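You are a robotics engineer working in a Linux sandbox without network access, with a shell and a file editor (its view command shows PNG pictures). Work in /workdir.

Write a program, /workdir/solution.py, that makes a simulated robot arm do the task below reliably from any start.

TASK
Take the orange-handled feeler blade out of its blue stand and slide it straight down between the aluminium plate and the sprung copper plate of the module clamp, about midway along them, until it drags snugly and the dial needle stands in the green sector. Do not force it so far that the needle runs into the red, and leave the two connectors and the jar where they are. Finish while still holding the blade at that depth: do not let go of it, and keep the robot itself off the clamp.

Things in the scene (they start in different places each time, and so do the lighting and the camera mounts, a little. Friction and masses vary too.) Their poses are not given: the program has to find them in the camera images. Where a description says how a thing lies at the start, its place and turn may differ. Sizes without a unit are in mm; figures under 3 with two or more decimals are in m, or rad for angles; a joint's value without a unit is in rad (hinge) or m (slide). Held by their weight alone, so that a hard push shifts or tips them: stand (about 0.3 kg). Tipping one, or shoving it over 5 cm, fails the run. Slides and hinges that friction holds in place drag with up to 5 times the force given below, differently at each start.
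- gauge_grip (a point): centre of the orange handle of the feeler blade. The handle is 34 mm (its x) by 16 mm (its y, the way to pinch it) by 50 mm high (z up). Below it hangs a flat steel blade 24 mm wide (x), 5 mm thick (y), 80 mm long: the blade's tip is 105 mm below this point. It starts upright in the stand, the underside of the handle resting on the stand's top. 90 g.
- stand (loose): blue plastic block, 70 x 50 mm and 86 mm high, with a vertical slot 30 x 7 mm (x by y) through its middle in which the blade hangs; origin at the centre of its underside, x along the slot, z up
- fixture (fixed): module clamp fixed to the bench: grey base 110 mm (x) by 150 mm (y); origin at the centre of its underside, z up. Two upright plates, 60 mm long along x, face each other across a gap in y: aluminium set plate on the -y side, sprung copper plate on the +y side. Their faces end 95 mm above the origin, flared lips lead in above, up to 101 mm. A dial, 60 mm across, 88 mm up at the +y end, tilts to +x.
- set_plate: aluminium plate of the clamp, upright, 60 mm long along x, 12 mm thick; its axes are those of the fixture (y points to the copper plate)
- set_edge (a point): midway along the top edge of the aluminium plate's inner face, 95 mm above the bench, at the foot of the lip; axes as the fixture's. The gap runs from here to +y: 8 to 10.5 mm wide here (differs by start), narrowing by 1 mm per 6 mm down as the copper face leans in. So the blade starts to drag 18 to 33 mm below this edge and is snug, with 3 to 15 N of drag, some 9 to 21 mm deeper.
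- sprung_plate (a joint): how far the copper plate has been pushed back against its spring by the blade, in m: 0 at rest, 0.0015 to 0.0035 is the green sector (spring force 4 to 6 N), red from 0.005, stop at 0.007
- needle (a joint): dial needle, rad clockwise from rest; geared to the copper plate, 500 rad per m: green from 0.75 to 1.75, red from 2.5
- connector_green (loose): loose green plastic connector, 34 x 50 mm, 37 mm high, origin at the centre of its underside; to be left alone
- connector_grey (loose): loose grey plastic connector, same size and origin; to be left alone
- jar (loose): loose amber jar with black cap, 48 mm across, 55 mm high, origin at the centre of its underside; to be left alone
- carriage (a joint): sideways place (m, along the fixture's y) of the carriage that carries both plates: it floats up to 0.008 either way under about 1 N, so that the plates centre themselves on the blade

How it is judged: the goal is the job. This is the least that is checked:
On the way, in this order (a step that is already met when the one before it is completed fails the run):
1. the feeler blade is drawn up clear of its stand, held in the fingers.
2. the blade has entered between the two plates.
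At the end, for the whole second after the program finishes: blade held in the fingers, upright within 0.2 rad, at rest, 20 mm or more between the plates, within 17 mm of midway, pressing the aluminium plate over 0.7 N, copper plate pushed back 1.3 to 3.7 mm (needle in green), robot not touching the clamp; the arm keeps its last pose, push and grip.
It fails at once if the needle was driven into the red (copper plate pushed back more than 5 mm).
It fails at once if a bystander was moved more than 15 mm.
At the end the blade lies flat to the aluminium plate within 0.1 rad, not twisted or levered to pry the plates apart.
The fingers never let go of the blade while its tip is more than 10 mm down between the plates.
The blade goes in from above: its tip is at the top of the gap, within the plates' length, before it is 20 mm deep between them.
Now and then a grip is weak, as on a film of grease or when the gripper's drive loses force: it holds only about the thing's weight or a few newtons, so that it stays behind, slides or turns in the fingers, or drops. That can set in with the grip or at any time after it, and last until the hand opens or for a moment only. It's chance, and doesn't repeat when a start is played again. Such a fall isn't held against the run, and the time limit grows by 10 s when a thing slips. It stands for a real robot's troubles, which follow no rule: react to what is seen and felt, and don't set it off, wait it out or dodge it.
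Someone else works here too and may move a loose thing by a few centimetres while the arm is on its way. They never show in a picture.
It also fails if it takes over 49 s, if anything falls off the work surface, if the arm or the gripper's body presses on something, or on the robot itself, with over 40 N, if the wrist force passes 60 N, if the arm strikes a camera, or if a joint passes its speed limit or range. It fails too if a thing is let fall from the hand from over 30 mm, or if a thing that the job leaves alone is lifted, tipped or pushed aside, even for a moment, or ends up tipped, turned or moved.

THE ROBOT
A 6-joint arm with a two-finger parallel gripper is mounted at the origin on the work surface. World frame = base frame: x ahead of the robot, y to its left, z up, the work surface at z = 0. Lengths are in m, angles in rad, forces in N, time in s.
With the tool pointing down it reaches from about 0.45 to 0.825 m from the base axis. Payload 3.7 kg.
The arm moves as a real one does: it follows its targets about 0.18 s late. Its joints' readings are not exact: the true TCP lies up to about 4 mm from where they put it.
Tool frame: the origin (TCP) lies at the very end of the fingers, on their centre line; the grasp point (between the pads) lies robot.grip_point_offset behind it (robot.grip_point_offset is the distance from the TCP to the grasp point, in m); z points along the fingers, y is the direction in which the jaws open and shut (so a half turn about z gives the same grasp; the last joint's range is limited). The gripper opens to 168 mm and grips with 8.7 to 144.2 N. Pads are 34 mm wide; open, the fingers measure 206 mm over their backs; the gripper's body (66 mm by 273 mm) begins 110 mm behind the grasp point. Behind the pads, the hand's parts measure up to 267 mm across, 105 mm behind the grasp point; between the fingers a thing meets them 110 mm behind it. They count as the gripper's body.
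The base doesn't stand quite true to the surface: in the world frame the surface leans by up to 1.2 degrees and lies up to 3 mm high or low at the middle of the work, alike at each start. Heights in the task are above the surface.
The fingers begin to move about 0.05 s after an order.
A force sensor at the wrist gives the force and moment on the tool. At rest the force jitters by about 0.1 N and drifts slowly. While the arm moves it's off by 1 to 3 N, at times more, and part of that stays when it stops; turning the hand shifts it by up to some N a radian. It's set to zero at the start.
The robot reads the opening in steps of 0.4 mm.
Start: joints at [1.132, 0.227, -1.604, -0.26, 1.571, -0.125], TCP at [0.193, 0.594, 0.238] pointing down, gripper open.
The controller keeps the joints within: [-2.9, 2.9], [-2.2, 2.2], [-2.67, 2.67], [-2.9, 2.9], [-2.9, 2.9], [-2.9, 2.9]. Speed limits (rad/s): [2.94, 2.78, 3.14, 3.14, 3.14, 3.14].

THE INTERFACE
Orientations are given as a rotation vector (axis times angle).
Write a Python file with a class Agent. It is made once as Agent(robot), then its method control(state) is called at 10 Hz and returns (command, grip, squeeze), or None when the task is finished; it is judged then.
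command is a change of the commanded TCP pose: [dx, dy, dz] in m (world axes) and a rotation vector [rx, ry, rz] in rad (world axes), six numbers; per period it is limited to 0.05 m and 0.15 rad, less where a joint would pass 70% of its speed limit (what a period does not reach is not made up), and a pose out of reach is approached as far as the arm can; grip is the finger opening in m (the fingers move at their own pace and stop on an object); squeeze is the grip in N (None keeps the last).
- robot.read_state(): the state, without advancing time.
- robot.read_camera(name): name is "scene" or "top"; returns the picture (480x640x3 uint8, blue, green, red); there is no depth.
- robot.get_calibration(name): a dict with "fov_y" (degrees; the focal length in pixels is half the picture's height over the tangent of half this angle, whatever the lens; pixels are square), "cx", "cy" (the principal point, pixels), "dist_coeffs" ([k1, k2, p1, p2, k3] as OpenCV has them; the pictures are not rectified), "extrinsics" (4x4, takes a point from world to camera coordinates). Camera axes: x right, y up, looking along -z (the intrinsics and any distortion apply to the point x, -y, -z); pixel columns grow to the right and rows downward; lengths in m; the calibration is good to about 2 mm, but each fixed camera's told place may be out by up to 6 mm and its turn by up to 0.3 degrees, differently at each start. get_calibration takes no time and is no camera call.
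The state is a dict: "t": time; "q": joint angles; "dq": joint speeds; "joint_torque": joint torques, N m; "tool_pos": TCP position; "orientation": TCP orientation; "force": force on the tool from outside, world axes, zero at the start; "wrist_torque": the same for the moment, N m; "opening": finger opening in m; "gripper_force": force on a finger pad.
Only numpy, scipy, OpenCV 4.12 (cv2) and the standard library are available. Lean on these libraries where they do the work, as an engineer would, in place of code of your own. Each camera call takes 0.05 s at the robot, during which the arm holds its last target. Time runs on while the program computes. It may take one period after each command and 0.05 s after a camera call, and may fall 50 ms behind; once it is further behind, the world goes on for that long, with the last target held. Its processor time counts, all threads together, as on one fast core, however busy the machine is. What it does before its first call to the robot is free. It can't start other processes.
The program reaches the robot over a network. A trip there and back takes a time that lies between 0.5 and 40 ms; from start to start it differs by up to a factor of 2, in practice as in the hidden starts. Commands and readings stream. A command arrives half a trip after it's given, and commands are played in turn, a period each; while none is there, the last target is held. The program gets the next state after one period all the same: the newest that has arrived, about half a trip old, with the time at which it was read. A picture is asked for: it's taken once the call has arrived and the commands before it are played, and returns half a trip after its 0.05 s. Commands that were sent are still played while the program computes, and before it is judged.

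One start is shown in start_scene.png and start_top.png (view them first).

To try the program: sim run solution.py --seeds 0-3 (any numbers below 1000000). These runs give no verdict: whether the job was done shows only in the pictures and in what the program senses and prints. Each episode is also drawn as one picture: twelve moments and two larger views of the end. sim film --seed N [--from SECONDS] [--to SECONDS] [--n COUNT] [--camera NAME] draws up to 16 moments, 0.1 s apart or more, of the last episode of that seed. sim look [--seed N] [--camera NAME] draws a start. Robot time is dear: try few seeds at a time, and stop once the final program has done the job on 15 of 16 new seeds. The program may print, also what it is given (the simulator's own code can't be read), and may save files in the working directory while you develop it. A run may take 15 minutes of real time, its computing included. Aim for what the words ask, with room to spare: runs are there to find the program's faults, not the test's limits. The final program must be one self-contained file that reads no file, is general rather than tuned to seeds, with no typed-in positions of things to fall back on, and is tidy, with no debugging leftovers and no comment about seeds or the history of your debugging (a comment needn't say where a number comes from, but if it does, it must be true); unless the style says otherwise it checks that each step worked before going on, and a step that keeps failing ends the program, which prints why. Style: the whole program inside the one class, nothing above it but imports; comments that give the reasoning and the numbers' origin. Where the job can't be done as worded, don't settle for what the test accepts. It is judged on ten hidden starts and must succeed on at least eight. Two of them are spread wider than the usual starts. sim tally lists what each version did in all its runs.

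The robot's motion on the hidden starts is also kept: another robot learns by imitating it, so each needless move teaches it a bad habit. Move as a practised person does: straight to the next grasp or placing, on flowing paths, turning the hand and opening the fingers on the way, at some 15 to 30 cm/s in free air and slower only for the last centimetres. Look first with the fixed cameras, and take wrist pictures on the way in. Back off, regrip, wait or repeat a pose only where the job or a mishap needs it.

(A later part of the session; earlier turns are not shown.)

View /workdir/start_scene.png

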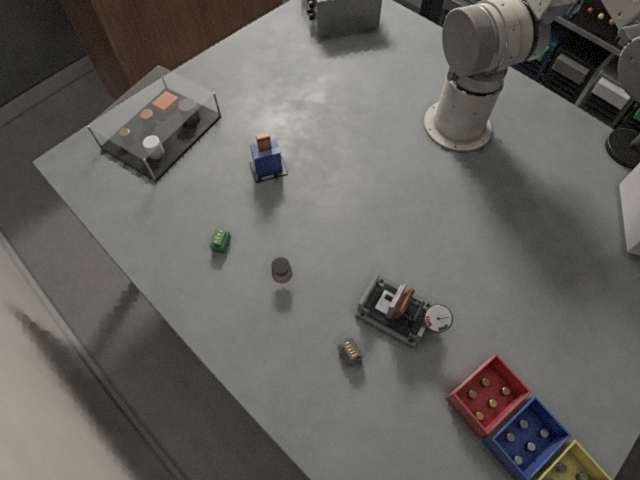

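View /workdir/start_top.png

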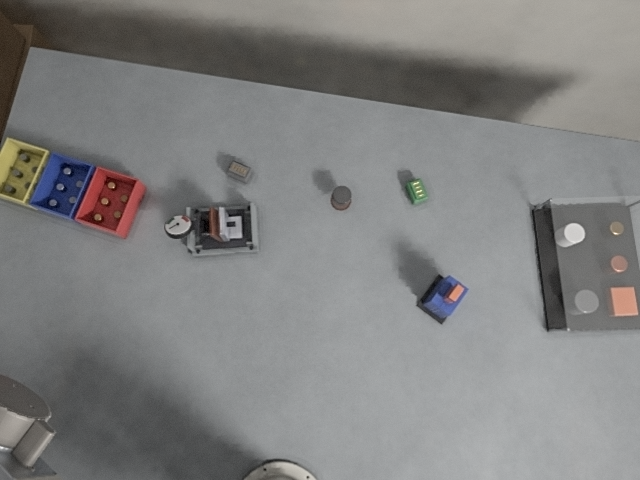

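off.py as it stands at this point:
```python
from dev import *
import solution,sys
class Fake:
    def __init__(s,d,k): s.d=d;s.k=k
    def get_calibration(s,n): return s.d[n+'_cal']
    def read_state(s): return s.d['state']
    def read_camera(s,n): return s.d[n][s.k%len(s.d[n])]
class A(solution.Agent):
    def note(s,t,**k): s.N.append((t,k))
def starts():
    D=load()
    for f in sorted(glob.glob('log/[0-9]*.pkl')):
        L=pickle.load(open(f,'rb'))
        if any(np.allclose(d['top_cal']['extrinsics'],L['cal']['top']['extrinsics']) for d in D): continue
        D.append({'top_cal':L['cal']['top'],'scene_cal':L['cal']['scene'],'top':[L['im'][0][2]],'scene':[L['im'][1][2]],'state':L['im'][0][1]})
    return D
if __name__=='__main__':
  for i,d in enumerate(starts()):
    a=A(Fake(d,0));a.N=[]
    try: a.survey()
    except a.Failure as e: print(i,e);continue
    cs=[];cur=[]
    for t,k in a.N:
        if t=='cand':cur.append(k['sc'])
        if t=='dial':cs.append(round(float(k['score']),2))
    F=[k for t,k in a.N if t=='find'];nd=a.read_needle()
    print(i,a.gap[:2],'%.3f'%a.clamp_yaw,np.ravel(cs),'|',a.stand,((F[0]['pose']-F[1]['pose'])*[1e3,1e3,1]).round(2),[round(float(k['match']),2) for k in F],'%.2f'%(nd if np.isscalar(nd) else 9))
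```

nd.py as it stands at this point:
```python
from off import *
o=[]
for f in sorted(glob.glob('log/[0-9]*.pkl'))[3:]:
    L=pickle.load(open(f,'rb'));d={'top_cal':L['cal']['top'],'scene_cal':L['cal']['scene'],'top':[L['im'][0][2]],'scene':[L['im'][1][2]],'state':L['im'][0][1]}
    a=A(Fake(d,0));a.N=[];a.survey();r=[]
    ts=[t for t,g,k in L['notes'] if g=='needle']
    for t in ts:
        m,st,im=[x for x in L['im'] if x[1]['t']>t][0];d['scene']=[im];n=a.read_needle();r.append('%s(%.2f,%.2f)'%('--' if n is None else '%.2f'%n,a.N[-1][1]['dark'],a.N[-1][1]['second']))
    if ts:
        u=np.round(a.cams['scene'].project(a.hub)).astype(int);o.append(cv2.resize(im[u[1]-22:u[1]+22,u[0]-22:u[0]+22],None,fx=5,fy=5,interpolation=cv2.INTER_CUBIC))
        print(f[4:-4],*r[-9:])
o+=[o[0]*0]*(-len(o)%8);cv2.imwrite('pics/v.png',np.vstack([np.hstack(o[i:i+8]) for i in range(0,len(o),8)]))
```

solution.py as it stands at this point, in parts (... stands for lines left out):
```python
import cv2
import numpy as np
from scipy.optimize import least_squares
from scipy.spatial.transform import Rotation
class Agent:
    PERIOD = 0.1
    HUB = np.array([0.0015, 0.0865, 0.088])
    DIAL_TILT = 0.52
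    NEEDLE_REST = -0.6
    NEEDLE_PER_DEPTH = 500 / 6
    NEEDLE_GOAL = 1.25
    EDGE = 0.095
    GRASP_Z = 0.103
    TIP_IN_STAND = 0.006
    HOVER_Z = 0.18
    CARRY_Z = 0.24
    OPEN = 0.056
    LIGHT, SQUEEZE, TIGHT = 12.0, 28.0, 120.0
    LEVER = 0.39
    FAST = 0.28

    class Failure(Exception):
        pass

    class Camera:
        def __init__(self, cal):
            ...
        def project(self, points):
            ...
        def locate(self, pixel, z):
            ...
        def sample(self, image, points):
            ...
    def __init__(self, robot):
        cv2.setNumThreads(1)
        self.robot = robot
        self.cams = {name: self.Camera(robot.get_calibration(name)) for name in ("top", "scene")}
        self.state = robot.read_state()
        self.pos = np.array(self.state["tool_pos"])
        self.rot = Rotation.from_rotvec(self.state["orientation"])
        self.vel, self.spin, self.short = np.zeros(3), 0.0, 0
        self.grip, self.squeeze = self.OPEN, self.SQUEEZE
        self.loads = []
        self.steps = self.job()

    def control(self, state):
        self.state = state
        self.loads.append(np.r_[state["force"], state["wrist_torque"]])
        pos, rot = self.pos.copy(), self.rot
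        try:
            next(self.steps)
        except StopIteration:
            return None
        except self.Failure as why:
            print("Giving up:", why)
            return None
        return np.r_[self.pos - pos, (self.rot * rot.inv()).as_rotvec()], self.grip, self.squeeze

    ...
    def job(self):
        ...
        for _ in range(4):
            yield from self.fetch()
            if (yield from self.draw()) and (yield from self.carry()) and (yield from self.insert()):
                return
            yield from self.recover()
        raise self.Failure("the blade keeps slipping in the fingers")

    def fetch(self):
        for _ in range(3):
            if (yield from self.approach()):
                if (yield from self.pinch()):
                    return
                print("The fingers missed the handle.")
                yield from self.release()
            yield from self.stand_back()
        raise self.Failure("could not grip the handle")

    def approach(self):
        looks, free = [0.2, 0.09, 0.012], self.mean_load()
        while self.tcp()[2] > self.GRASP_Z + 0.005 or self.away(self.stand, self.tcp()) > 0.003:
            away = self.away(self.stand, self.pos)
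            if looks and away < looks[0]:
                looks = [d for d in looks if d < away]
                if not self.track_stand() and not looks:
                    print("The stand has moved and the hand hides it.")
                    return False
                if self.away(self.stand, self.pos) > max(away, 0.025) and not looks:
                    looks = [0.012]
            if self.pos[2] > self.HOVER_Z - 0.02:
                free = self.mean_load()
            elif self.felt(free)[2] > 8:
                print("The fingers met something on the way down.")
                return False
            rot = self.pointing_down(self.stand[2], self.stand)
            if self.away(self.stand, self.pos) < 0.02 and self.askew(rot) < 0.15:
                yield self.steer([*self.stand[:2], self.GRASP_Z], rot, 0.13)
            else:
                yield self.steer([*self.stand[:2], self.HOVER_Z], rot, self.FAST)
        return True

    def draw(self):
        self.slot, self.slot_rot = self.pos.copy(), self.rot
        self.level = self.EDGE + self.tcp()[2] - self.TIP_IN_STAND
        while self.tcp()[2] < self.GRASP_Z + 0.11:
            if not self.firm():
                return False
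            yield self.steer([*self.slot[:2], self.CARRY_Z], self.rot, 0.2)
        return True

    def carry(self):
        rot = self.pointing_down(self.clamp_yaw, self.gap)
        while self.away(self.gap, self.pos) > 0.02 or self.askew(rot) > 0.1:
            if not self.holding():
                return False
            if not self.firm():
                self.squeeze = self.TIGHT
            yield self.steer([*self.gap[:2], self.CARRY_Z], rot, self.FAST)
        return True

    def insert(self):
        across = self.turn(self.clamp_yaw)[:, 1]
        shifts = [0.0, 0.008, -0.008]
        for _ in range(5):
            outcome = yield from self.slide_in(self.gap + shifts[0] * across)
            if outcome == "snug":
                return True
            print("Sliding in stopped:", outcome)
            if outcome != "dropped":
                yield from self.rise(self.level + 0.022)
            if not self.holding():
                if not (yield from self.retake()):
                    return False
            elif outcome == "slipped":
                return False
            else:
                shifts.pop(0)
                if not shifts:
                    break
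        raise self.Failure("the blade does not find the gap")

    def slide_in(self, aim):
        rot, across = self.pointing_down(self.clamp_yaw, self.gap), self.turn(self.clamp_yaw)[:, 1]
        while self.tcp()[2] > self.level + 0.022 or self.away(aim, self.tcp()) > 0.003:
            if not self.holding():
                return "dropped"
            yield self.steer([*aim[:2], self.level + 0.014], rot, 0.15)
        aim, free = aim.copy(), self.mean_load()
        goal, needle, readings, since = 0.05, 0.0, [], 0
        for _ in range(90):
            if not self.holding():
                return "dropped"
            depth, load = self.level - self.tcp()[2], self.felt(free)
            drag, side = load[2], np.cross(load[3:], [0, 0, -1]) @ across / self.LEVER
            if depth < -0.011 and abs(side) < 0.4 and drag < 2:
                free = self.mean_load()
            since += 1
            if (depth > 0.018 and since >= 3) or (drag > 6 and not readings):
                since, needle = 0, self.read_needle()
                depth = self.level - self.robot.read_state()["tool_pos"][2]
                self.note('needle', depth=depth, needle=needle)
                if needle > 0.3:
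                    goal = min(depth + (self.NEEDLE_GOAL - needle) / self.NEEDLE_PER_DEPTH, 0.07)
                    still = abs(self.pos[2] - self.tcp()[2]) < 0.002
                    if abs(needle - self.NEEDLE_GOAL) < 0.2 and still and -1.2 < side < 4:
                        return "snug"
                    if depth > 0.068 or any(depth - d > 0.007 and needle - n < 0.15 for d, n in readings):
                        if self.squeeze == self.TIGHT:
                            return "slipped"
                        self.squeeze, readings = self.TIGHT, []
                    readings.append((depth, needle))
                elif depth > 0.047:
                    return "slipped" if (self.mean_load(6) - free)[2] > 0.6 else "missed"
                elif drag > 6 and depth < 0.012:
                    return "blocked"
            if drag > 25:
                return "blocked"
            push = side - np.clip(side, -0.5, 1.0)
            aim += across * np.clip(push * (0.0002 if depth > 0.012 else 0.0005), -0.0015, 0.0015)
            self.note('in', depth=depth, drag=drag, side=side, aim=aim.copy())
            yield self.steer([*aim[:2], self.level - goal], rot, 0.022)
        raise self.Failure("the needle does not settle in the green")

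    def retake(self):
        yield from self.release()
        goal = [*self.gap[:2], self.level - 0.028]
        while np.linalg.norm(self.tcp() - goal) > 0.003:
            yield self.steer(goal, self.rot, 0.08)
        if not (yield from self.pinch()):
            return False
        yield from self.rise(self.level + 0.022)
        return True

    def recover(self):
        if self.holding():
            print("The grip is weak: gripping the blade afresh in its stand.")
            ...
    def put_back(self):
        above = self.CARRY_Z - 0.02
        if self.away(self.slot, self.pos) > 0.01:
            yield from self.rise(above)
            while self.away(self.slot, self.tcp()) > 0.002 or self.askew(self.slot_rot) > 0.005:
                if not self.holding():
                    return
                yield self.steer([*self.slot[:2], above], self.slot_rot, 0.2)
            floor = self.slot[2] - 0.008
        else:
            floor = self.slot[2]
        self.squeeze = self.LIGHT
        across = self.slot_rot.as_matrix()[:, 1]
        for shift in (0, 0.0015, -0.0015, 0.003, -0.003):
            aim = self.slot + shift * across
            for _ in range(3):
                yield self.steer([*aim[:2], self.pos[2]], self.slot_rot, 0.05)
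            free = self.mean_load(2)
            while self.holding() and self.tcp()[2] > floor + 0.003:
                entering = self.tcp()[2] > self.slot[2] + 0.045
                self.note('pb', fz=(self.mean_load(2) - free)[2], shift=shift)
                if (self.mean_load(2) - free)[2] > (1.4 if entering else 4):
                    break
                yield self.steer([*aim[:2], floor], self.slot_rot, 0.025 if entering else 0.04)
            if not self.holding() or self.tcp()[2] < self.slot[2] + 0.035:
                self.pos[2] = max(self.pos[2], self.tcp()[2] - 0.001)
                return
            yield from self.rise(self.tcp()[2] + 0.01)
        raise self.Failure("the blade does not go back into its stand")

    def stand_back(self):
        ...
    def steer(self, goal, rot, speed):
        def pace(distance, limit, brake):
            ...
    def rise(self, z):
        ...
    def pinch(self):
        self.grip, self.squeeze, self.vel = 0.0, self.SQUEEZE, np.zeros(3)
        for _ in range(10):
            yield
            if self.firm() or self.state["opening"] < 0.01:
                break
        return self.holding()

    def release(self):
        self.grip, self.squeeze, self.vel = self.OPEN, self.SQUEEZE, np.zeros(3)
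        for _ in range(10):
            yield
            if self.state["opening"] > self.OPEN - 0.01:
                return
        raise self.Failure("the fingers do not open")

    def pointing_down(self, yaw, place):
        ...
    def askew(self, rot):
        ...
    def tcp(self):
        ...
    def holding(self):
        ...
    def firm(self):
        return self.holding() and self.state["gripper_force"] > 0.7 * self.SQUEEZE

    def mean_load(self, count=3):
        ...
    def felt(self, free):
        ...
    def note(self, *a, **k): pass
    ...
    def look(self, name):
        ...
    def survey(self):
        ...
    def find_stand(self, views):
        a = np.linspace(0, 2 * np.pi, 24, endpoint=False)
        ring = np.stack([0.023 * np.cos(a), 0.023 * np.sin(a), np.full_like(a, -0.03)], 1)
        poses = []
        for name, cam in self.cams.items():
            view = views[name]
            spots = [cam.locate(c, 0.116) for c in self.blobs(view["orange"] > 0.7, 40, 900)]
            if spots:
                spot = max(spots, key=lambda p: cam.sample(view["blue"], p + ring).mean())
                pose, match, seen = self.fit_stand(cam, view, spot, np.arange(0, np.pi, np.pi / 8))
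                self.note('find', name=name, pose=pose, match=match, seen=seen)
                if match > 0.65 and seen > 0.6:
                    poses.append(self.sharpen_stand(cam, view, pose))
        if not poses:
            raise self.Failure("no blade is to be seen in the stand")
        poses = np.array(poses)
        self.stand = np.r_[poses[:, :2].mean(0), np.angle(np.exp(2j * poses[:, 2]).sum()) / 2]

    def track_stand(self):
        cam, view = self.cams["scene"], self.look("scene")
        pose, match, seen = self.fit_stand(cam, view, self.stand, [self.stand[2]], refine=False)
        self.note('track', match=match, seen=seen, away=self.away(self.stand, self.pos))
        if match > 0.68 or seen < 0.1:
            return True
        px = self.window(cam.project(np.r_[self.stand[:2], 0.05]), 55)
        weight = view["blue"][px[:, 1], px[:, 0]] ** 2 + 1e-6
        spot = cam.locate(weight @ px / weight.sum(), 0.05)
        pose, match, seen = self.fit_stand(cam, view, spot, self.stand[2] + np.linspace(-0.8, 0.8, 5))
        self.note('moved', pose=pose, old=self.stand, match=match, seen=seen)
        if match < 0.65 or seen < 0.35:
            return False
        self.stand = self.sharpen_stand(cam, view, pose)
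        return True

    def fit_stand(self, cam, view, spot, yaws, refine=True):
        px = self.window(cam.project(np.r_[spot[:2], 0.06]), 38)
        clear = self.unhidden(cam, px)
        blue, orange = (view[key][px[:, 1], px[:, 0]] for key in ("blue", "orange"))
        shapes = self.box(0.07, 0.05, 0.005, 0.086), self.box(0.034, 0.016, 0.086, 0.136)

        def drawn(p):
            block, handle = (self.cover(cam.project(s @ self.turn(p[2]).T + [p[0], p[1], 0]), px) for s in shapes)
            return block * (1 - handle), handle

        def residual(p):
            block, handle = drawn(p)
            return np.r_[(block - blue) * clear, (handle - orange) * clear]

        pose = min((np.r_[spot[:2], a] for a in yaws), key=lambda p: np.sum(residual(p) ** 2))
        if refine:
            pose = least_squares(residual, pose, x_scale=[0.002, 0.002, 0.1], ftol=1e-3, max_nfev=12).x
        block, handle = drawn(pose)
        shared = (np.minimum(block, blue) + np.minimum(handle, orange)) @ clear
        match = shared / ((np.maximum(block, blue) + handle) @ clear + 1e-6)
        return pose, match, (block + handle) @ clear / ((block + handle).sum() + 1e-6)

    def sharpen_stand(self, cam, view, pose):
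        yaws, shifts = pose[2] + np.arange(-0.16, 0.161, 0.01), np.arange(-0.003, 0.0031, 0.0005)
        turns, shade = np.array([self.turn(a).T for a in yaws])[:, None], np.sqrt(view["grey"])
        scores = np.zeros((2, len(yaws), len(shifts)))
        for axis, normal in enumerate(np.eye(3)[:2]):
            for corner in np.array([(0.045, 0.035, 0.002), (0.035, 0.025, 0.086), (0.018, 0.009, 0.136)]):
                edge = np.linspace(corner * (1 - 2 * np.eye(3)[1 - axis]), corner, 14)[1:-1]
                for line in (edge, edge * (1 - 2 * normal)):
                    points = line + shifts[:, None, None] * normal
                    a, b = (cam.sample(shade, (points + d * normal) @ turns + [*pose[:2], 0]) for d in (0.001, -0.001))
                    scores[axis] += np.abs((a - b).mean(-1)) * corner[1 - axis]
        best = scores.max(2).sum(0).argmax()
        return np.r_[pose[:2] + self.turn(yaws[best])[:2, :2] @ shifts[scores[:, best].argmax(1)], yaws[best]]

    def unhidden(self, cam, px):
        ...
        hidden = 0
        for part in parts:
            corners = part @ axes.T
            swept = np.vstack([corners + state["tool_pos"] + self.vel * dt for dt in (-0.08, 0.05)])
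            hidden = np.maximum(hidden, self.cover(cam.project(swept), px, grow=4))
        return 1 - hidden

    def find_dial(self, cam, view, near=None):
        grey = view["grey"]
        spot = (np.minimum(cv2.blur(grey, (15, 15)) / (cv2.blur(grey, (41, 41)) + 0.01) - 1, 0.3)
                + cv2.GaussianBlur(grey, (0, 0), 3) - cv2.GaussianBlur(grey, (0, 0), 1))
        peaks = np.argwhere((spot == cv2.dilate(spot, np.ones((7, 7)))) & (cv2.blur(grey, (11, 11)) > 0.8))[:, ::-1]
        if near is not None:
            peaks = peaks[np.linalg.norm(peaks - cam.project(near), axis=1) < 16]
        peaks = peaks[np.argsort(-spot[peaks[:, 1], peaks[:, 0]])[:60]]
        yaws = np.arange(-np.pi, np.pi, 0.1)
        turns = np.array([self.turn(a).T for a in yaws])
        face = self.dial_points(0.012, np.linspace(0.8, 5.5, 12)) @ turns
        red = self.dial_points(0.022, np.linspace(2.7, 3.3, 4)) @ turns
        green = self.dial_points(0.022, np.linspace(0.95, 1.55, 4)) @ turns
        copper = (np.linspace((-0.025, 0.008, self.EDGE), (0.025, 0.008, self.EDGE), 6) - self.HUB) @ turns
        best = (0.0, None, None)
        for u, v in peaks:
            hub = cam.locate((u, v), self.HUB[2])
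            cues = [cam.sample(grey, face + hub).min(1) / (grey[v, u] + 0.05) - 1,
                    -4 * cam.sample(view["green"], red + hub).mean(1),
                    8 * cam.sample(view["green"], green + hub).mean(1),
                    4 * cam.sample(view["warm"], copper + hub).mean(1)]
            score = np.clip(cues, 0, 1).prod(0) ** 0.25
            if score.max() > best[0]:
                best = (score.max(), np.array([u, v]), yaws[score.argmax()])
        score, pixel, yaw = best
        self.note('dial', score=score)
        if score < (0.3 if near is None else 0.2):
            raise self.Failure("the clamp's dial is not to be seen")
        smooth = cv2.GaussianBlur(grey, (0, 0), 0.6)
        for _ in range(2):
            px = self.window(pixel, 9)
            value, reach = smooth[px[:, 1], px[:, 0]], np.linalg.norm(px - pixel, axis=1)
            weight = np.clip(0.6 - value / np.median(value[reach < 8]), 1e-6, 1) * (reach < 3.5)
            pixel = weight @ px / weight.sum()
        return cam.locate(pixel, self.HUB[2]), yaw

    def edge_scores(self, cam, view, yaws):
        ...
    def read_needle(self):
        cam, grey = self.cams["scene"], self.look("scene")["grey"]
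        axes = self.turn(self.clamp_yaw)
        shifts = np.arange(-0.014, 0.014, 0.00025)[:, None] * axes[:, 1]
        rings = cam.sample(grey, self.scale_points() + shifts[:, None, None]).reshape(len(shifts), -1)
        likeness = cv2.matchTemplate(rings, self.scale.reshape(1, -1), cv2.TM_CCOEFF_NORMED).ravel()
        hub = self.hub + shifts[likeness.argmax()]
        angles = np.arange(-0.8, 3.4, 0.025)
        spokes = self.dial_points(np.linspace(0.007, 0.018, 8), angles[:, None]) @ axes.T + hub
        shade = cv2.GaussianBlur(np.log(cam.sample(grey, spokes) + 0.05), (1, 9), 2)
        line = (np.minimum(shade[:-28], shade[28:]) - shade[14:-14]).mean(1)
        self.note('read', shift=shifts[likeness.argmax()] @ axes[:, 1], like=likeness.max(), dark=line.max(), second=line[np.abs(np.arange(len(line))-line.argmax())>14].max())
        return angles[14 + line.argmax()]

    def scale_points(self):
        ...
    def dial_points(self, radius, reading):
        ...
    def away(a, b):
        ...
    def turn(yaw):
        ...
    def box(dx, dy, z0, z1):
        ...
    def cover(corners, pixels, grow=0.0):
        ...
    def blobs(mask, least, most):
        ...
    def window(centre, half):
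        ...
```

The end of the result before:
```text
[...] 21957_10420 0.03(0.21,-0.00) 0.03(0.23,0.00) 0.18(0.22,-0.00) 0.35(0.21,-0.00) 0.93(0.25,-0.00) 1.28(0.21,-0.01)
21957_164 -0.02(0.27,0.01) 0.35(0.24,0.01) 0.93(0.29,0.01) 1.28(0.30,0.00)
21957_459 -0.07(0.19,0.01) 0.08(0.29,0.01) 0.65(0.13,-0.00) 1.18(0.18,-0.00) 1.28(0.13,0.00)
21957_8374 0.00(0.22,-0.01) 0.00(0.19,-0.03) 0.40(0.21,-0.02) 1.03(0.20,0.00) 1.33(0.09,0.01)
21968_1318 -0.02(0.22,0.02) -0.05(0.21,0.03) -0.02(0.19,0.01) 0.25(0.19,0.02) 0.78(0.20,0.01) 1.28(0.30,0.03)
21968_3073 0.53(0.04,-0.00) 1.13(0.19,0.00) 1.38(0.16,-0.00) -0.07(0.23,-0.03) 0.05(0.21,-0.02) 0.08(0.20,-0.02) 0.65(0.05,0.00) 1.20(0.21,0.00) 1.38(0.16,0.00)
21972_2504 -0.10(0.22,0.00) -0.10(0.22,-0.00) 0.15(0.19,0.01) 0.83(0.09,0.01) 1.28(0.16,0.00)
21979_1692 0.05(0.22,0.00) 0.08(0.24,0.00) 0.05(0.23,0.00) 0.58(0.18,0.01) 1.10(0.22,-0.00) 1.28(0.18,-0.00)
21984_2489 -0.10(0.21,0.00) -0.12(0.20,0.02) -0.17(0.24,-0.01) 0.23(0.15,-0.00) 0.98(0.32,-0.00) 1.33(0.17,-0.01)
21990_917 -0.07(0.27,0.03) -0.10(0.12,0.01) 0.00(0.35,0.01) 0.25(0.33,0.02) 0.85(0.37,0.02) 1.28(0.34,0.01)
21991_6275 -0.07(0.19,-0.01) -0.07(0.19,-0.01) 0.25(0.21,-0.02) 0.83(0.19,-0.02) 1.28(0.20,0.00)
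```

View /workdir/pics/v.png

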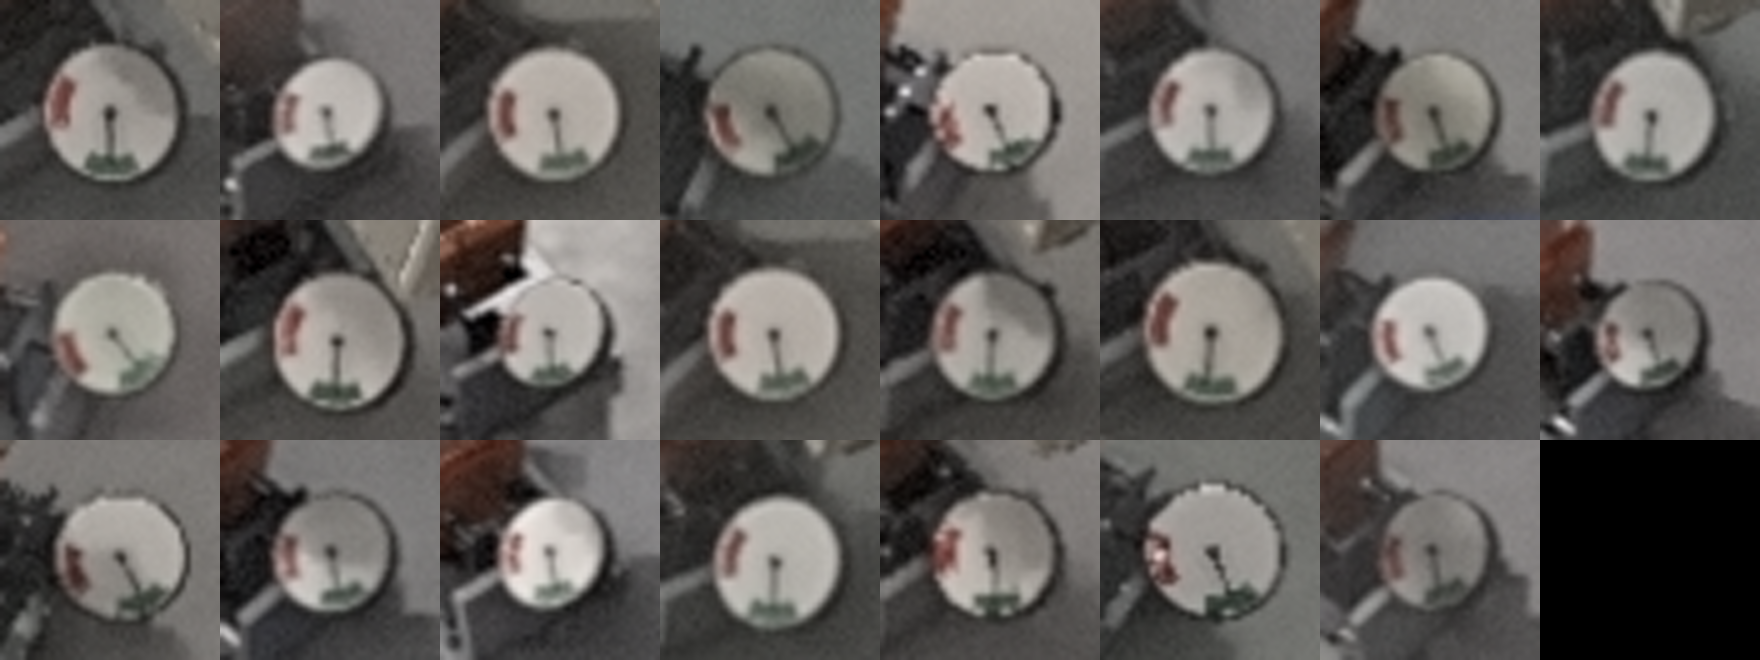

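```bash
cd /workdir; python3 - <<'E'
s=open('solution.py').read()
def rep(a,b,n=1):
    global s
    assert s.count(a)>=1,a
    s=s.replace(a,b)
def between(a,b,t):
    global s
    i=s.index(a);j=s.index(b,i);s=s[:i]+t+s[j:]
between("    def track_stand(self):","    def sharpen_stand",'''    def track_stand(self):
        cam, view = self.cams["scene"], self.look("scene")
        px = self.window(cam.project(np.r_[self.stand[:2], 0.05]), 52)
        weight = view["blue"][px[:, 1], px[:, 0]] ** 2 + 1e-6
        guesses = [self.stand] + [np.r_[cam.locate(weight @ px / weight.sum(), 0.05)[:2], self.stand[2] + turn]
                                  for turn in (-0.5, 0, 0.5)]
        pose, match, seen, before = self.fit_stand(cam, view, guesses)
        self.note('track', match=match, seen=seen, before=before, d=self.away(pose, self.stand), away=self.away(self.stand, self.pos))
        if seen > 0.4 and match > 0.65:
            if self.away(pose, self.stand) > 0.007:
                self.note('moved', pose=pose, old=self.stand, match=match, seen=seen)
                self.stand = self.sharpen_stand(cam, view, pose)
            return True
        return before > 0.5

    def fit_stand(self, cam, view, guesses):
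        px = self.window(cam.project(np.r_[np.mean(guesses, 0)[:2], 0.06]), 44)
        clear = self.unhidden(cam, px)
        blue, orange, grey = (view[key][px[:, 1], px[:, 0]] for key in ("blue", "orange", "grey"))
        glare = np.clip((grey - 1.05) / 0.15, 0, 1)
        shapes = self.box(0.07, 0.05, 0.005, 0.086), self.box(0.07, 0.05, 0.085, 0.086), self.box(0.034, 0.016, 0.086, 0.136)

        def drawn(p):
            axes = self.turn(p[2])
            block, top, handle = (self.cover(cam.project(s @ axes.T + [p[0], p[1], 0]), px) for s in shapes)
            block = block * (1 - handle)
            return block + np.minimum(blue - block, 0) * top * glare, handle

        def residual(p):
            block, handle = drawn(p)
            return np.r_[(block - blue) * clear, (handle - orange) * clear]

        def overlap(p):
            block, handle = drawn(p)
            shared = (np.minimum(block, blue) + np.minimum(handle, orange)) @ clear
            either = (np.maximum(block, blue) + handle) @ clear
            return (shared + 25) / (either + 25), (block + handle) @ clear / ((block + handle).sum() + 1e-6)

        start = min(guesses, key=lambda p: np.sum(residual(p) ** 2))
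        pose = least_squares(residual, start, x_scale=[0.002, 0.002, 0.1], ftol=3e-3, max_nfev=10).x
        return pose, *overlap(pose), overlap(guesses[0])[0]

''')
rep("pose, match, seen = self.fit_stand(cam, view, spot, np.arange(0, np.pi, np.pi / 8))",
    "pose, match, seen, _ = self.fit_stand(cam, view, [np.r_[spot[:2], k * np.pi / 8] for k in range(8)])")
rep("if match > 0.65 and seen > 0.6:","if match > 0.62 and seen > 0.6:")
rep("[0.2, 0.09, 0.012]","[0.11, 0.012]")
rep("    def find_dial(",'''    def sight_hand(self):
        shifts = np.arange(-0.02, 0.0201, 0.0005)
        total, weights = np.zeros(2), np.full(2, 0.05)
        for name, weight in (("top", 0.7), ("scene", 0.3)):
            view, state = self.look(name), self.robot.read_state()
            axes = Rotation.from_rotvec(state["orientation"]).as_matrix() * [1, -1, -1]
            cream = np.log(view["grey"] + 0.1) + 3 * view["warm"]
            for axis, half, along, width in ((0, 0.0317, np.r_[-0.125:-0.06:20j, 0.06:0.125:20j], 7),
                                             (1, 0.133, np.r_[-0.026:0.026:24j], 10)):
                score = 0
                for side in (-half, half):
                    points = np.full((len(shifts), len(along), 3), 0.263)
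                    points[..., axis], points[..., 1 - axis] = side + shifts[:, None], along
                    profile = self.cams[name].sample(cream, points @ axes.T + state["tool_pos"]).mean(1)
                    a, b = profile - np.roll(profile, width), profile - np.roll(profile, -width)
                    score = score + (np.tanh(5 * a) + np.tanh(5 * b) + 2 * np.minimum(a, b))[10:-10]
                self.note('hand', name=name, axis=axis, score=score.max(), shift=shifts[10 + score.argmax()])
                if score.max() > 1:
                    total[axis] += weight * shifts[10 + score.argmax()]
                    weights[axis] += weight
        return axes[:, :2] @ (total / weights)

    def find_dial(''')
rep("""        return angles[14 + line.argmax()]""","""        return angles[14 + line.argmax()] if line.max() > 0.035 else None""")
between("    def fetch(self):","    def approach",'''    def fetch(self):
        for _ in range(3):
            if (yield from self.approach()):
                self.grip = 0.0
                yield
                error = self.sight_hand()
                if (yield from self.pinch()):
                    self.note('error', error=error)
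                    here, there = (r.apply([1, 0, 0]) for r in (self.rot, self.pointing_down(self.clamp_yaw, self.gap)))
                    self.aim = self.gap - error + there * ((error + np.r_[self.pos[:2] - self.stand[:2], 0]) @ here)
                    return
                print("The fingers missed the handle.")
                yield from self.release()
            yield from self.stand_back()
        raise self.Failure("could not grip the handle")

''')
between("    def draw(self):","    def retake",'''    def draw(self):
        self.slot, self.slot_rot = np.r_[self.pos[:2], self.GRASP_Z], self.rot
        self.level = self.EDGE + self.tcp()[2] - self.TIP_IN_STAND
        weak = 0
        while self.tcp()[2] < self.GRASP_Z + 0.11:
            weak = 0 if self.firm() else weak + 1
            if weak > 2 or not self.holding():
                return False
            yield self.steer([*self.slot[:2], self.CARRY_Z], self.rot, 0.2)
        return True

    def carry(self):
        rot = self.pointing_down(self.clamp_yaw, self.gap)
        while self.away(self.aim, self.pos) > 0.03 or self.askew(rot) > 0.1:
            if not self.holding():
                return False
            yield self.steer([*self.aim[:2], self.CARRY_Z], rot, self.FAST)
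        return True

    def insert(self):
        across, misses, shift = self.turn(self.clamp_yaw)[:, 1], 0, 0.0
        for _ in range(5):
            outcome, hint = yield from self.slide_in(self.aim + shift * across)
            if outcome == "snug":
                return True
            print("Sliding in stopped:", outcome)
            if outcome != "dropped":
                yield from self.rise(self.level + 0.02)
            if not self.holding():
                if not (yield from self.retake()):
                    return False
            elif outcome == "slipped":
                return False
            else:
                misses += 1
                if misses == 3:
                    break
                shift = -shift if shift else np.copysign(0.007, hint)
        raise self.Failure("the blade does not find the gap")

    def slide_in(self, aim):
        rot, across = self.pointing_down(self.clamp_yaw, self.gap), self.turn(self.clamp_yaw)[:, 1]
        slow = self.level + 0.014
        while self.tcp()[2] > slow + 0.007 or self.away(aim, self.tcp()) > 0.003:
            if not self.holding():
                return "dropped", 0
            if self.away(aim, self.pos) > 0.001 or self.away(aim, self.tcp()) > 0.012 or self.pos[2] < slow - 0.003:
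                yield self.steer([*aim[:2], min(slow, self.pos[2])], rot, 0.17)
            else:
                yield self.steer([*aim[:2], self.level], rot, np.clip(5 * (self.pos[2] - slow), self.CREEP, 0.12))
        free, slid = self.mean_load(2), 0.0
        goal, readings, since = 0.05, [], 0
        for _ in range(90):
            if not self.holding():
                return "dropped", 0
            depth, load = self.level - self.tcp()[2], self.felt(free)
            drag, side = load[2], np.cross(load[3:], [0, 0, -1]) @ across / self.LEVER
            if depth < -0.011 and abs(side) < 0.5 and drag < 3:
                free = self.mean_load(2)
            since += 1
            if (depth > 0.018 and since >= 3) or (drag > 6 and not readings):
                since, needle = 0, self.read_needle()
                depth = self.level - self.robot.read_state()["tool_pos"][2]
                self.note('needle', depth=depth, needle=needle)
                if needle is None:
                    if not readings and depth > 0.04:
                        raise self.Failure("the needle cannot be read")
                elif needle > 0.4:
                    goal = min(depth + (self.NEEDLE_GOAL - needle) / self.NEEDLE_PER_DEPTH, 0.07)
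                    still = abs(self.pos[2] - self.tcp()[2]) < 0.002
                    if abs(needle - self.NEEDLE_GOAL) < 0.2 and still and -1.2 < side < 4:
                        return "snug", 0
                    if depth > 0.068 or any(depth - d > 0.007 and needle - n < 0.15 for d, n in readings):
                        if self.squeeze == self.TIGHT:
                            return "slipped", 0
                        self.squeeze, readings = self.TIGHT, []
                    readings.append((depth, needle))
                elif depth > 0.048:
                    return ("slipped" if (self.mean_load(6) - free)[2] > 0.6 else "missed"), -slid
                elif drag > 6 and depth < 0.014:
                    return "blocked", -slid if abs(slid) > 0.0008 else side
            if drag > 25:
                return "blocked", -slid
            push = side - np.clip(side, -0.5, 1.0)
            slid += np.clip(push * (0.0002 if depth > 0.012 else 0.0005), -0.0015, 0.0015)
            self.note('in', depth=depth, drag=drag, side=side)
            yield self.steer([*(aim + slid * across)[:2], self.level - goal], rot, self.CREEP)
        raise self.Failure("the needle does not settle in the green")

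''')
rep("goal = [*self.gap[:2], self.level - 0.028]","goal = [*self.aim[:2], self.level - 0.028]")
rep("    FAST = 0.28","    FAST, CREEP = 0.28, 0.022")
rep("12.0, 28.0, 120.0","10.0, 28.0, 80.0")
rep("""        pos, rot = self.pos.copy(), self.rot
""","""        pos, rot = self.pos.copy(), self.rot
        if self.gripped and not self.firm() and self.squeeze == self.SQUEEZE:
            self.squeeze = self.TIGHT
""")
rep("        self.loads = []","        self.loads, self.gripped = [], False")
rep("""                break
        return self.holding()""","""                break
        self.gripped = self.holding()
        return self.gripped""")
rep("""self.OPEN, self.SQUEEZE, np.zeros(3)
""","""self.OPEN, self.SQUEEZE, np.zeros(3)
        self.gripped = False
""")
rep("            floor = self.slot[2] - 0.008","            floor = self.slot[2] - 0.006")
rep("self.slot_rot, 0.025 if entering else 0.04)","self.slot_rot, 0.025 if entering or self.pos[2] < self.slot[2] + 0.005 else 0.05)")
open('solution.py','w').write(s)
E
cat > trk.py <<'E'
from off import *
import time
rng=np.random.default_rng(0);T=[]
for f in sorted(glob.glob('log/[0-9]*.pkl'))[3:]:
    L=pickle.load(open(f,'rb'));d={'top_cal':L['cal']['top'],'scene_cal':L['cal']['scene'],'top':[L['im'][0][2]],'scene':[L['im'][1][2]],'state':L['im'][0][1]}
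    a=A(Fake(d,0));a.N=[];a.survey();r=[];s0=a.stand.copy()
    for t in [t for t,g,k in L['notes'] if g=='track'][1:3]:
        m,st,im=[x for x in L['im'] if x[1]['t']>t][0];d['scene']=[im];d['state']=st
        P=[x for x in L['st'] if x[1]['t']<=t];a.pos=P[-1][2];a.vel=(P[-1][2]-P[-2][2])*10
        a.stand=s0.copy();t0=time.time();ok=a.track_stand();T.append(time.time()-t0);k=[k for g,k in a.N if g=='track'][-1]
        o='%d seen %.2f m %.2f b %.2f d %.1f :'%(ok,k['seen'],k['match'],k['before'],k['d']*1e3)
        for j in range(5):
            an=rng.uniform(0,6.3);a.stand=s0+[*(rng.uniform(.015,.045)*np.array([np.cos(an),np.sin(an)])),rng.uniform(-.4,.4)]
            t0=time.time();ok=a.track_stand();T.append(time.time()-t0);o+=' %2.0f/%.2f'%(a.away(a.stand,s0)*1e3,abs(a.stand[2]-s0[2])) if ok else '    back'
        r.append(o)
    print(f[4:-4].ljust(11),' | '.join(r))
print(np.percentile(T,[50,90,100]))
E
python3 trk.py
```

```text
21790_2294  1 seen 0.23 m 0.88 b 0.80 d 3.4 : 23/0.37    back    back    back 16/0.18 | 1 seen 0.78 m 0.83 b 0.79 d 3.8 :  2/0.03  1/0.03  1/0.03  1/0.03  1/0.03
21790_2939  1 seen 0.99 m 0.85 b 0.82 d 2.7 :  3/0.01  3/0.01  3/0.01  3/0.01  3/0.01 | 1 seen 0.93 m 0.86 b 0.83 d 2.7 :  4/0.01  4/0.01  4/0.01  4/0.01  4/0.01
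21790_6866  1 seen 0.89 m 0.89 b 0.87 d 2.0 :  2/0.00  2/0.00  2/0.00  2/0.00  2/0.00 | 1 seen 0.20 m 0.93 b 0.89 d 2.5 :    back    back    back    back    back
21790_949   1 seen 0.52 m 0.94 b 0.93 d 3.2 :  2/0.09  2/0.09  2/0.09  7/0.52  7/0.52 | 1 seen 0.83 m 0.89 b 0.89 d 1.5 :  1/0.03  1/0.03  7/1.03  1/0.03  7/1.03
21798_5532  1 seen 0.38 m 0.90 b 0.81 d 4.9 : 11/1.57    back    back 14/1.23    back | 1 seen 0.66 m 0.87 b 0.81 d 4.1 :  1/0.02  1/0.03  1/0.02  1/0.02  1/0.02
21800_4102  1 seen 0.84 m 0.85 b 0.85 d 1.1 :  1/0.01  1/0.01  0/0.01  1/0.01  1/0.01 | 1 seen 0.94 m 0.85 b 0.84 d 1.2 :  0/0.01  0/0.00  0/0.00  0/0.00  0/0.00
21801_1126  1 seen 0.51 m 0.82 b 0.76 d 6.0 :  3/0.14  3/0.11  3/0.12  3/0.15  3/0.14 | 1 seen 0.88 m 0.80 b 0.75 d 5.2 :  1/0.01  1/0.01  1/0.02  1/0.01  1/0.01
21909_1920  1 seen 1.00 m 0.87 b 0.87 d 0.5 :  1/0.01  1/0.01  1/0.01  1/0.01  1/0.01 | 1 seen 0.56 m 0.84 b 0.84 d 1.5 :  1/0.03  1/0.03  1/0.02  1/0.02  1/0.02
21909_2102  1 seen 0.23 m 0.90 b 0.79 d 4.7 :    back    back    back    back    back | 1 seen 0.83 m 0.87 b 0.84 d 4.0 :  4/0.79  1/0.01  4/0.66  1/0.28  3/1.02
21909_4508  1 seen 1.00 m 0.85 b 0.84 d 0.7 :  1/0.01  1/0.00  1/0.00  1/0.01  1/0.00 | 1 seen 0.75 m 0.86 b 0.85 d 0.8 :  0/0.01  1/0.00  1/0.00  0/0.01  0/0.01
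21909_6540  1 seen 0.78 m 0.90 b 0.87 d 2.9 :  2/0.00  2/0.01  2/0.01  2/0.00  2/0.00 | 1 seen 0.83 m 0.89 b 0.86 d 2.5 :  3/0.03  2/0.02  2/0.01  6/0.85  2/0.02
21919_6866  
21922_949   1 seen 0.40 m 0.93 b 0.90 d 3.3 :  2/0.02  1/0.03  9/0.51  1/0.03  1/0.03 | 1 seen 0.83 m 0.90 b 0.89 d 1.4 :  2/0.02  2/0.02  1/0.01  2/0.02  6/1.02
21957_10420 1 seen 0.61 m 0.90 b 0.85 d 3.2 :  2/0.00  2/0.00  1/0.00  2/0.00  2/0.00 | 1 seen 0.58 m 0.90 b 0.84 d 3.4 :  1/0.02  1/0.02  1/0.02  1/0.02  1/0.02
21957_164   1 seen 0.58 m 0.90 b 0.86 d 2.6 :  0/0.01  2/0.11  1/0.02  3/0.91  1/0.03 | 1 seen 0.84 m 0.88 b 0.87 d 2.0 :  1/0.03  1/0.02  1/0.03  1/0.03  1/0.03
21957_459   1 seen 1.00 m 0.86 b 0.84 d 1.7 :  1/0.00  1/0.00  1/0.00  1/0.00  1/0.00 | 1 seen 0.95 m 0.87 b 0.85 d 1.6 :  1/0.00  1/0.00  1/0.00  1/0.00  1/0.00
21957_8374  1 seen 0.91 m 0.84 b 0.83 d 3.1 :  3/0.01  3/0.01  3/0.01  3/0.01  3/0.01 | 1 seen 0.96 m 0.83 b 0.82 d 3.3 :  3/0.01  3/0.01  3/0.02  3/0.02  3/0.01
21968_1318  1 seen 0.37 m 0.91 b 0.82 d 4.7 :    back    back    back    back    back | 1 seen 0.75 m 0.86 b 0.83 d 2.2 :  1/0.00  1/0.01  1/0.01  1/0.01  1/0.00
21968_3073  1 seen 1.00 m 0.87 b 0.86 d 1.3 :  1/0.01  1/0.00  1/0.00  1/0.00  1/0.01 | 1 seen 0.87 m 0.88 b 0.87 d 1.0 :  1/0.01  1/0.00  1/0.01  1/0.01  1/0.01
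21968_851   1 seen 0.41 m 0.83 b 0.82 d 2.1 :  1/0.01  1/0.01  1/0.03  1/0.04  1/0.01 | 1 seen 0.95 m 0.74 b 0.71 d 0.5 :  1/0.03  2/0.53  1/0.03  1/0.01  1/0.02
21972_2504  1 seen 1.00 m 0.87 b 0.84 d 2.5 :  2/0.02  2/0.01  2/0.02  2/0.01  2/0.01 | 1 seen 0.92 m 0.87 b 0.86 d 2.6 :  1/0.02  1/0.02  1/0.02  1/0.02  1/0.02
21979_1692  1 seen 0.52 m 0.90 b 0.84 d 3.8 :  0/0.04  0/0.04  7/0.23  0/0.04  0/0.04 | 1 seen 0.89 m 0.86 b 0.83 d 3.3 :  1/0.00  1/0.00  1/0.00  1/0.00  1/0.00
21984_2489  1 seen 0.34 m 0.93 b 0.89 d 4.2 :    back 22/0.19    back 19/0.20    back | 1 seen 0.84 m 0.88 b 0.87 d 1.3 :  1/0.00  1/0.00  1/0.00  2/0.00  2/0.00
21990_917   1 seen 0.27 m 0.89 b 0.82 d 2.9 :    back    back    back    back 16/0.35 | 1 seen 0.69 m 0.86 b 0.83 d 2.8 :  3/0.04  0/0.32  1/0.33  3/0.04  1/0.33
21991_6275  1 seen 1.00 m 0.89 b 0.89 d 1.0 :  0/0.01  1/0.00  1/0.00  1/0.00  0/0.00 | 1 seen 0.79 m 0.90 b 0.90 d 1.4 :  1/0.01  1/0.00  1/0.00  1/0.01  1/0.02
[0.0314 0.0372 0.0586]
```

```bash
cd /workdir; python3 - <<'E'
s=open('solution.py').read()
s=s.replace("""                self.note('moved', pose=pose""","""                fits = [self.fit_stand(cam, view, [pose + [0, 0, turn]]) for turn in (0, -0.8, 0.8)]
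                pose = max(fits, key=lambda fit: fit[1])[0]
                self.note('moved', pose=pose""").replace("return before > 0.5","return before > 0.65")
open('solution.py','w').write(s)
E
python3 trk.py | cut -c13- | sed 's/seen//g'
echo '{"2102":"gap11","4508":"moved","6540":"leave","8374":"none","949":"gap-12"}' > modes.json
cat solution.py wrap.txt extra2.txt > devrun.py; sim run devrun.py --seeds 0-2,6,20,24,25 | grep -v drawn | grep -v printed | sed 's/peaks.*: {/{/'
```

```text
1  0.23 m 0.88 b 0.80 d 3.4 :    back    back    back    back    back | 1  0.78 m 0.83 b 0.79 d 3.8 :  1/0.03  1/0.03  1/0.03  1/0.03  1/0.03
1  0.99 m 0.85 b 0.82 d 2.7 :  4/0.00  4/0.00  4/0.00  3/0.01  3/0.01 | 1  0.93 m 0.86 b 0.83 d 2.7 :  4/0.01  4/0.01  4/0.01  4/0.01  4/0.01
1  0.89 m 0.89 b 0.87 d 2.0 :  2/0.00  2/0.00  2/0.00  2/0.00  2/0.00 | 1  0.20 m 0.93 b 0.89 d 2.5 :    back    back    back    back    back
1  0.52 m 0.94 b 0.93 d 3.2 :  2/0.09  2/0.09  2/0.09  2/0.10  2/0.10 | 1  0.83 m 0.89 b 0.89 d 1.5 :  1/0.03  1/0.03  1/0.03  1/0.03  1/0.03
1  0.38 m 0.90 b 0.81 d 4.9 :  3/0.01    back    back  3/0.00    back | 1  0.66 m 0.87 b 0.81 d 4.1 :  1/0.02  1/0.02  1/0.02  1/0.02  1/0.02
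1  0.84 m 0.85 b 0.85 d 1.1 :  0/0.01  0/0.01  0/0.01  0/0.00  0/0.00 | 1  0.94 m 0.85 b 0.84 d 1.2 :  0/0.01  0/0.01  0/0.01  0/0.01  0/0.01
1  0.51 m 0.82 b 0.76 d 6.0 :  3/0.13  3/0.14  3/0.12  3/0.14  3/0.14 | 1  0.88 m 0.80 b 0.75 d 5.2 :  1/0.01  2/0.02  1/0.01  2/0.06  1/0.01
1  1.00 m 0.87 b 0.87 d 0.5 :  1/0.00  1/0.01  1/0.01  1/0.00  1/0.01 | 1  0.56 m 0.84 b 0.84 d 1.5 :  1/0.02  1/0.02  1/0.03  1/0.03  1/0.02
1  0.23 m 0.90 b 0.79 d 4.7 :    back    back    back    back    back | 1  0.83 m 0.87 b 0.84 d 4.0 :  1/0.00  1/0.00  1/0.01  1/0.00  1/0.01
1  1.00 m 0.85 b 0.84 d 0.7 :  1/0.00  1/0.00  1/0.00  1/0.00  1/0.00 | 1  0.75 m 0.86 b 0.85 d 0.8 :  0/0.01  0/0.02  0/0.01  0/0.01  0/0.01
1  0.78 m 0.90 b 0.87 d 2.9 :  2/0.01  2/0.01  2/0.02  2/0.01  2/0.01 | 1  0.83 m 0.89 b 0.86 d 2.5 :  2/0.01  2/0.01  2/0.00  2/0.01  2/0.01

1  0.40 m 0.93 b 0.90 d 3.3 :  1/0.03  1/0.03  1/0.03  1/0.02  1/0.03 | 1  0.83 m 0.90 b 0.89 d 1.4 :  2/0.01  2/0.02  2/0.02  1/0.01  2/0.02
1  0.61 m 0.90 b 0.85 d 3.2 :  2/0.00  1/0.00  1/0.00  1/0.00  1/0.00 | 1  0.58 m 0.90 b 0.84 d 3.4 :  1/0.02  1/0.02  1/0.02  1/0.02  1/0.02
1  0.58 m 0.90 b 0.86 d 2.6 :  1/0.03  1/0.03  1/0.02  1/0.02  1/0.03 | 1  0.84 m 0.88 b 0.87 d 2.0 :  1/0.02  1/0.03  1/0.03  1/0.03  1/0.02
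1  1.00 m 0.86 b 0.84 d 1.7 :  1/0.00  1/0.00  1/0.00  1/0.00  1/0.00 | 1  0.95 m 0.87 b 0.85 d 1.6 :  1/0.00  1/0.00  1/0.00  1/0.00  1/0.00
1  0.91 m 0.84 b 0.83 d 3.1 :  3/0.01  3/0.00  3/0.01  3/0.02  3/0.01 | 1  0.96 m 0.83 b 0.82 d 3.3 :  3/0.00  3/0.00  3/0.01  3/0.01  3/0.00
1  0.37 m 0.91 b 0.82 d 4.7 :    back    back    back    back    back | 1  0.75 m 0.86 b 0.83 d 2.2 :  1/0.00  1/0.00  1/0.00  1/0.00  1/0.00
1  1.00 m 0.87 b 0.86 d 1.3 :  1/0.00  1/0.01  1/0.00  1/0.00  1/0.00 | 1  0.87 m 0.88 b 0.87 d 1.0 :  1/0.00  1/0.00  1/0.00  1/0.01  1/0.00
1  0.41 m 0.83 b 0.82 d 2.1 :  1/0.05  1/0.05  1/0.02  1/0.04  1/0.04 | 1  0.95 m 0.74 b 0.71 d 0.5 :  1/0.01  1/0.00  2/0.01  1/0.01  1/0.01
1  1.00 m 0.87 b 0.84 d 2.5 :  2/0.01  2/0.01  2/0.01  2/0.00  2/0.01 | 1  0.92 m 0.87 b 0.86 d 2.6 :  1/0.01  1/0.02  1/0.01  1/0.02  1/0.02
1  0.52 m 0.90 b 0.84 d 3.8 :  0/0.04  0/0.04  0/0.04  0/0.04  0/0.04 | 1  0.89 m 0.86 b 0.83 d 3.3 :  1/0.00  1/0.00  1/0.00  1/0.00  1/0.00
1  0.34 m 0.93 b 0.89 d 4.2 :    back 22/0.19    back    back    back | 1  0.84 m 0.88 b 0.87 d 1.3 :  2/0.00  2/0.01  2/0.00  2/0.00  2/0.00
1  0.27 m 0.89 b 0.82 d 2.9 :    back    back    back    back    back | 1  0.69 m 0.86 b 0.83 d 2.8 :  3/0.03  3/0.01  3/0.01  3/0.04  3/0.01
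1  1.00 m 0.89 b 0.89 d 1.0 :  0/0.00  1/0.01  1/0.00  1/0.00  1/0.01 | 1  0.79 m 0.90 b 0.90 d 1.4 :  1/0.01  1/0.01  1/0.02  1/0.01  1/0.01
6  0.0929]
seed 0: ran (16.8 s, 0.07 s of it while the program computed)
  {'wrist_N': 26.91, 'joint_speed': 0.31}
    22166_2102
    mode gap11
    Sliding in stopped: blocked
    Sliding in stopped: missed
    Sliding in stopped: blocked
    Giving up: the blade does not find the gap
    end needle 0.05 depth -2.5 side 0.0 drag 3.2 gf 28
seed 1: ran (11.05 s, 0.12 s of it while the program computed)
  {'wrist_N': 3.45, 'joint_speed': 0.37}
    22166_4508
    mode moved
    end needle 1.28 depth 36.6 side 0.3 drag 3.0 gf 28
    moved t=2.5 [-0.02   0.025 -0.317] 0.85 0.97
seed 2: stopped at 11.64 s: the program stopped with an error, or used up its computing time (11.64 s, 0.06 s of it while the program computed)
  {'wrist_N': 3.41, 'joint_speed': 0.23}
    Traceback (most recent call last):
      File "/workdir/devrun.py", line 620, in control
        out = super().control(st)
      File "/workdir/devrun.py", line 76, in control
        next(self.steps)
        ~~~~^^^^^^^^^^^^
      File "/workdir/devrun.py", line 90, in job
        if (yield from self.draw()) and (yield from self.carry()) and (yield from self.insert()):
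                                                                       ^^^^^^^^^^^^^^^^^^^^^^^^
      File "/workdir/devrun.py", line 156, in insert
        outcome, hint = yield from self.slide_in(self.aim + shift * across)
        ^^^^^^^^^^^^^
    ValueError: too many values to unpack (expected 2)
    22166_6540
    mode leave
seed 6: ran (16.98 s, 0.06 s of it while the program computed)
  {'wrist_N': 26.54, 'joint_speed': 0.21}
    22166_949
    mode gap-12
    Sliding in stopped: blocked
    Sliding in stopped: missed
    Sliding in stopped: blocked
    Giving up: the blade does not find the gap
    end needle 0.03 depth -2.6 side -0.1 drag 3.2 gf 28
seed 20: ran (10.88 s, 0.06 s of it while the program computed)
  {'wrist_N': 5.15, 'joint_speed': 0.25}
    22176_8374
    mode none
    end needle 1.30 depth 34.0 side 0.2 drag 2.7 gf 28
seed 24: ran (11.29 s, 0.06 s of it while the program computed)
  {'wrist_N': 4.08, 'joint_speed': 0.23}
    22180_3073
    mode none
    end needle 1.33 depth 47.4 side 0.8 drag 2.8 gf 28
seed 25: ran (11.88 s, 0.06 s of it while the program computed)
  {'wrist_N': 7.87, 'joint_speed': 0.33}
    22180_851
    mode none
    end needle 1.25 depth 39.3 side 1.5 drag 3.0 gf 28
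7 run
```

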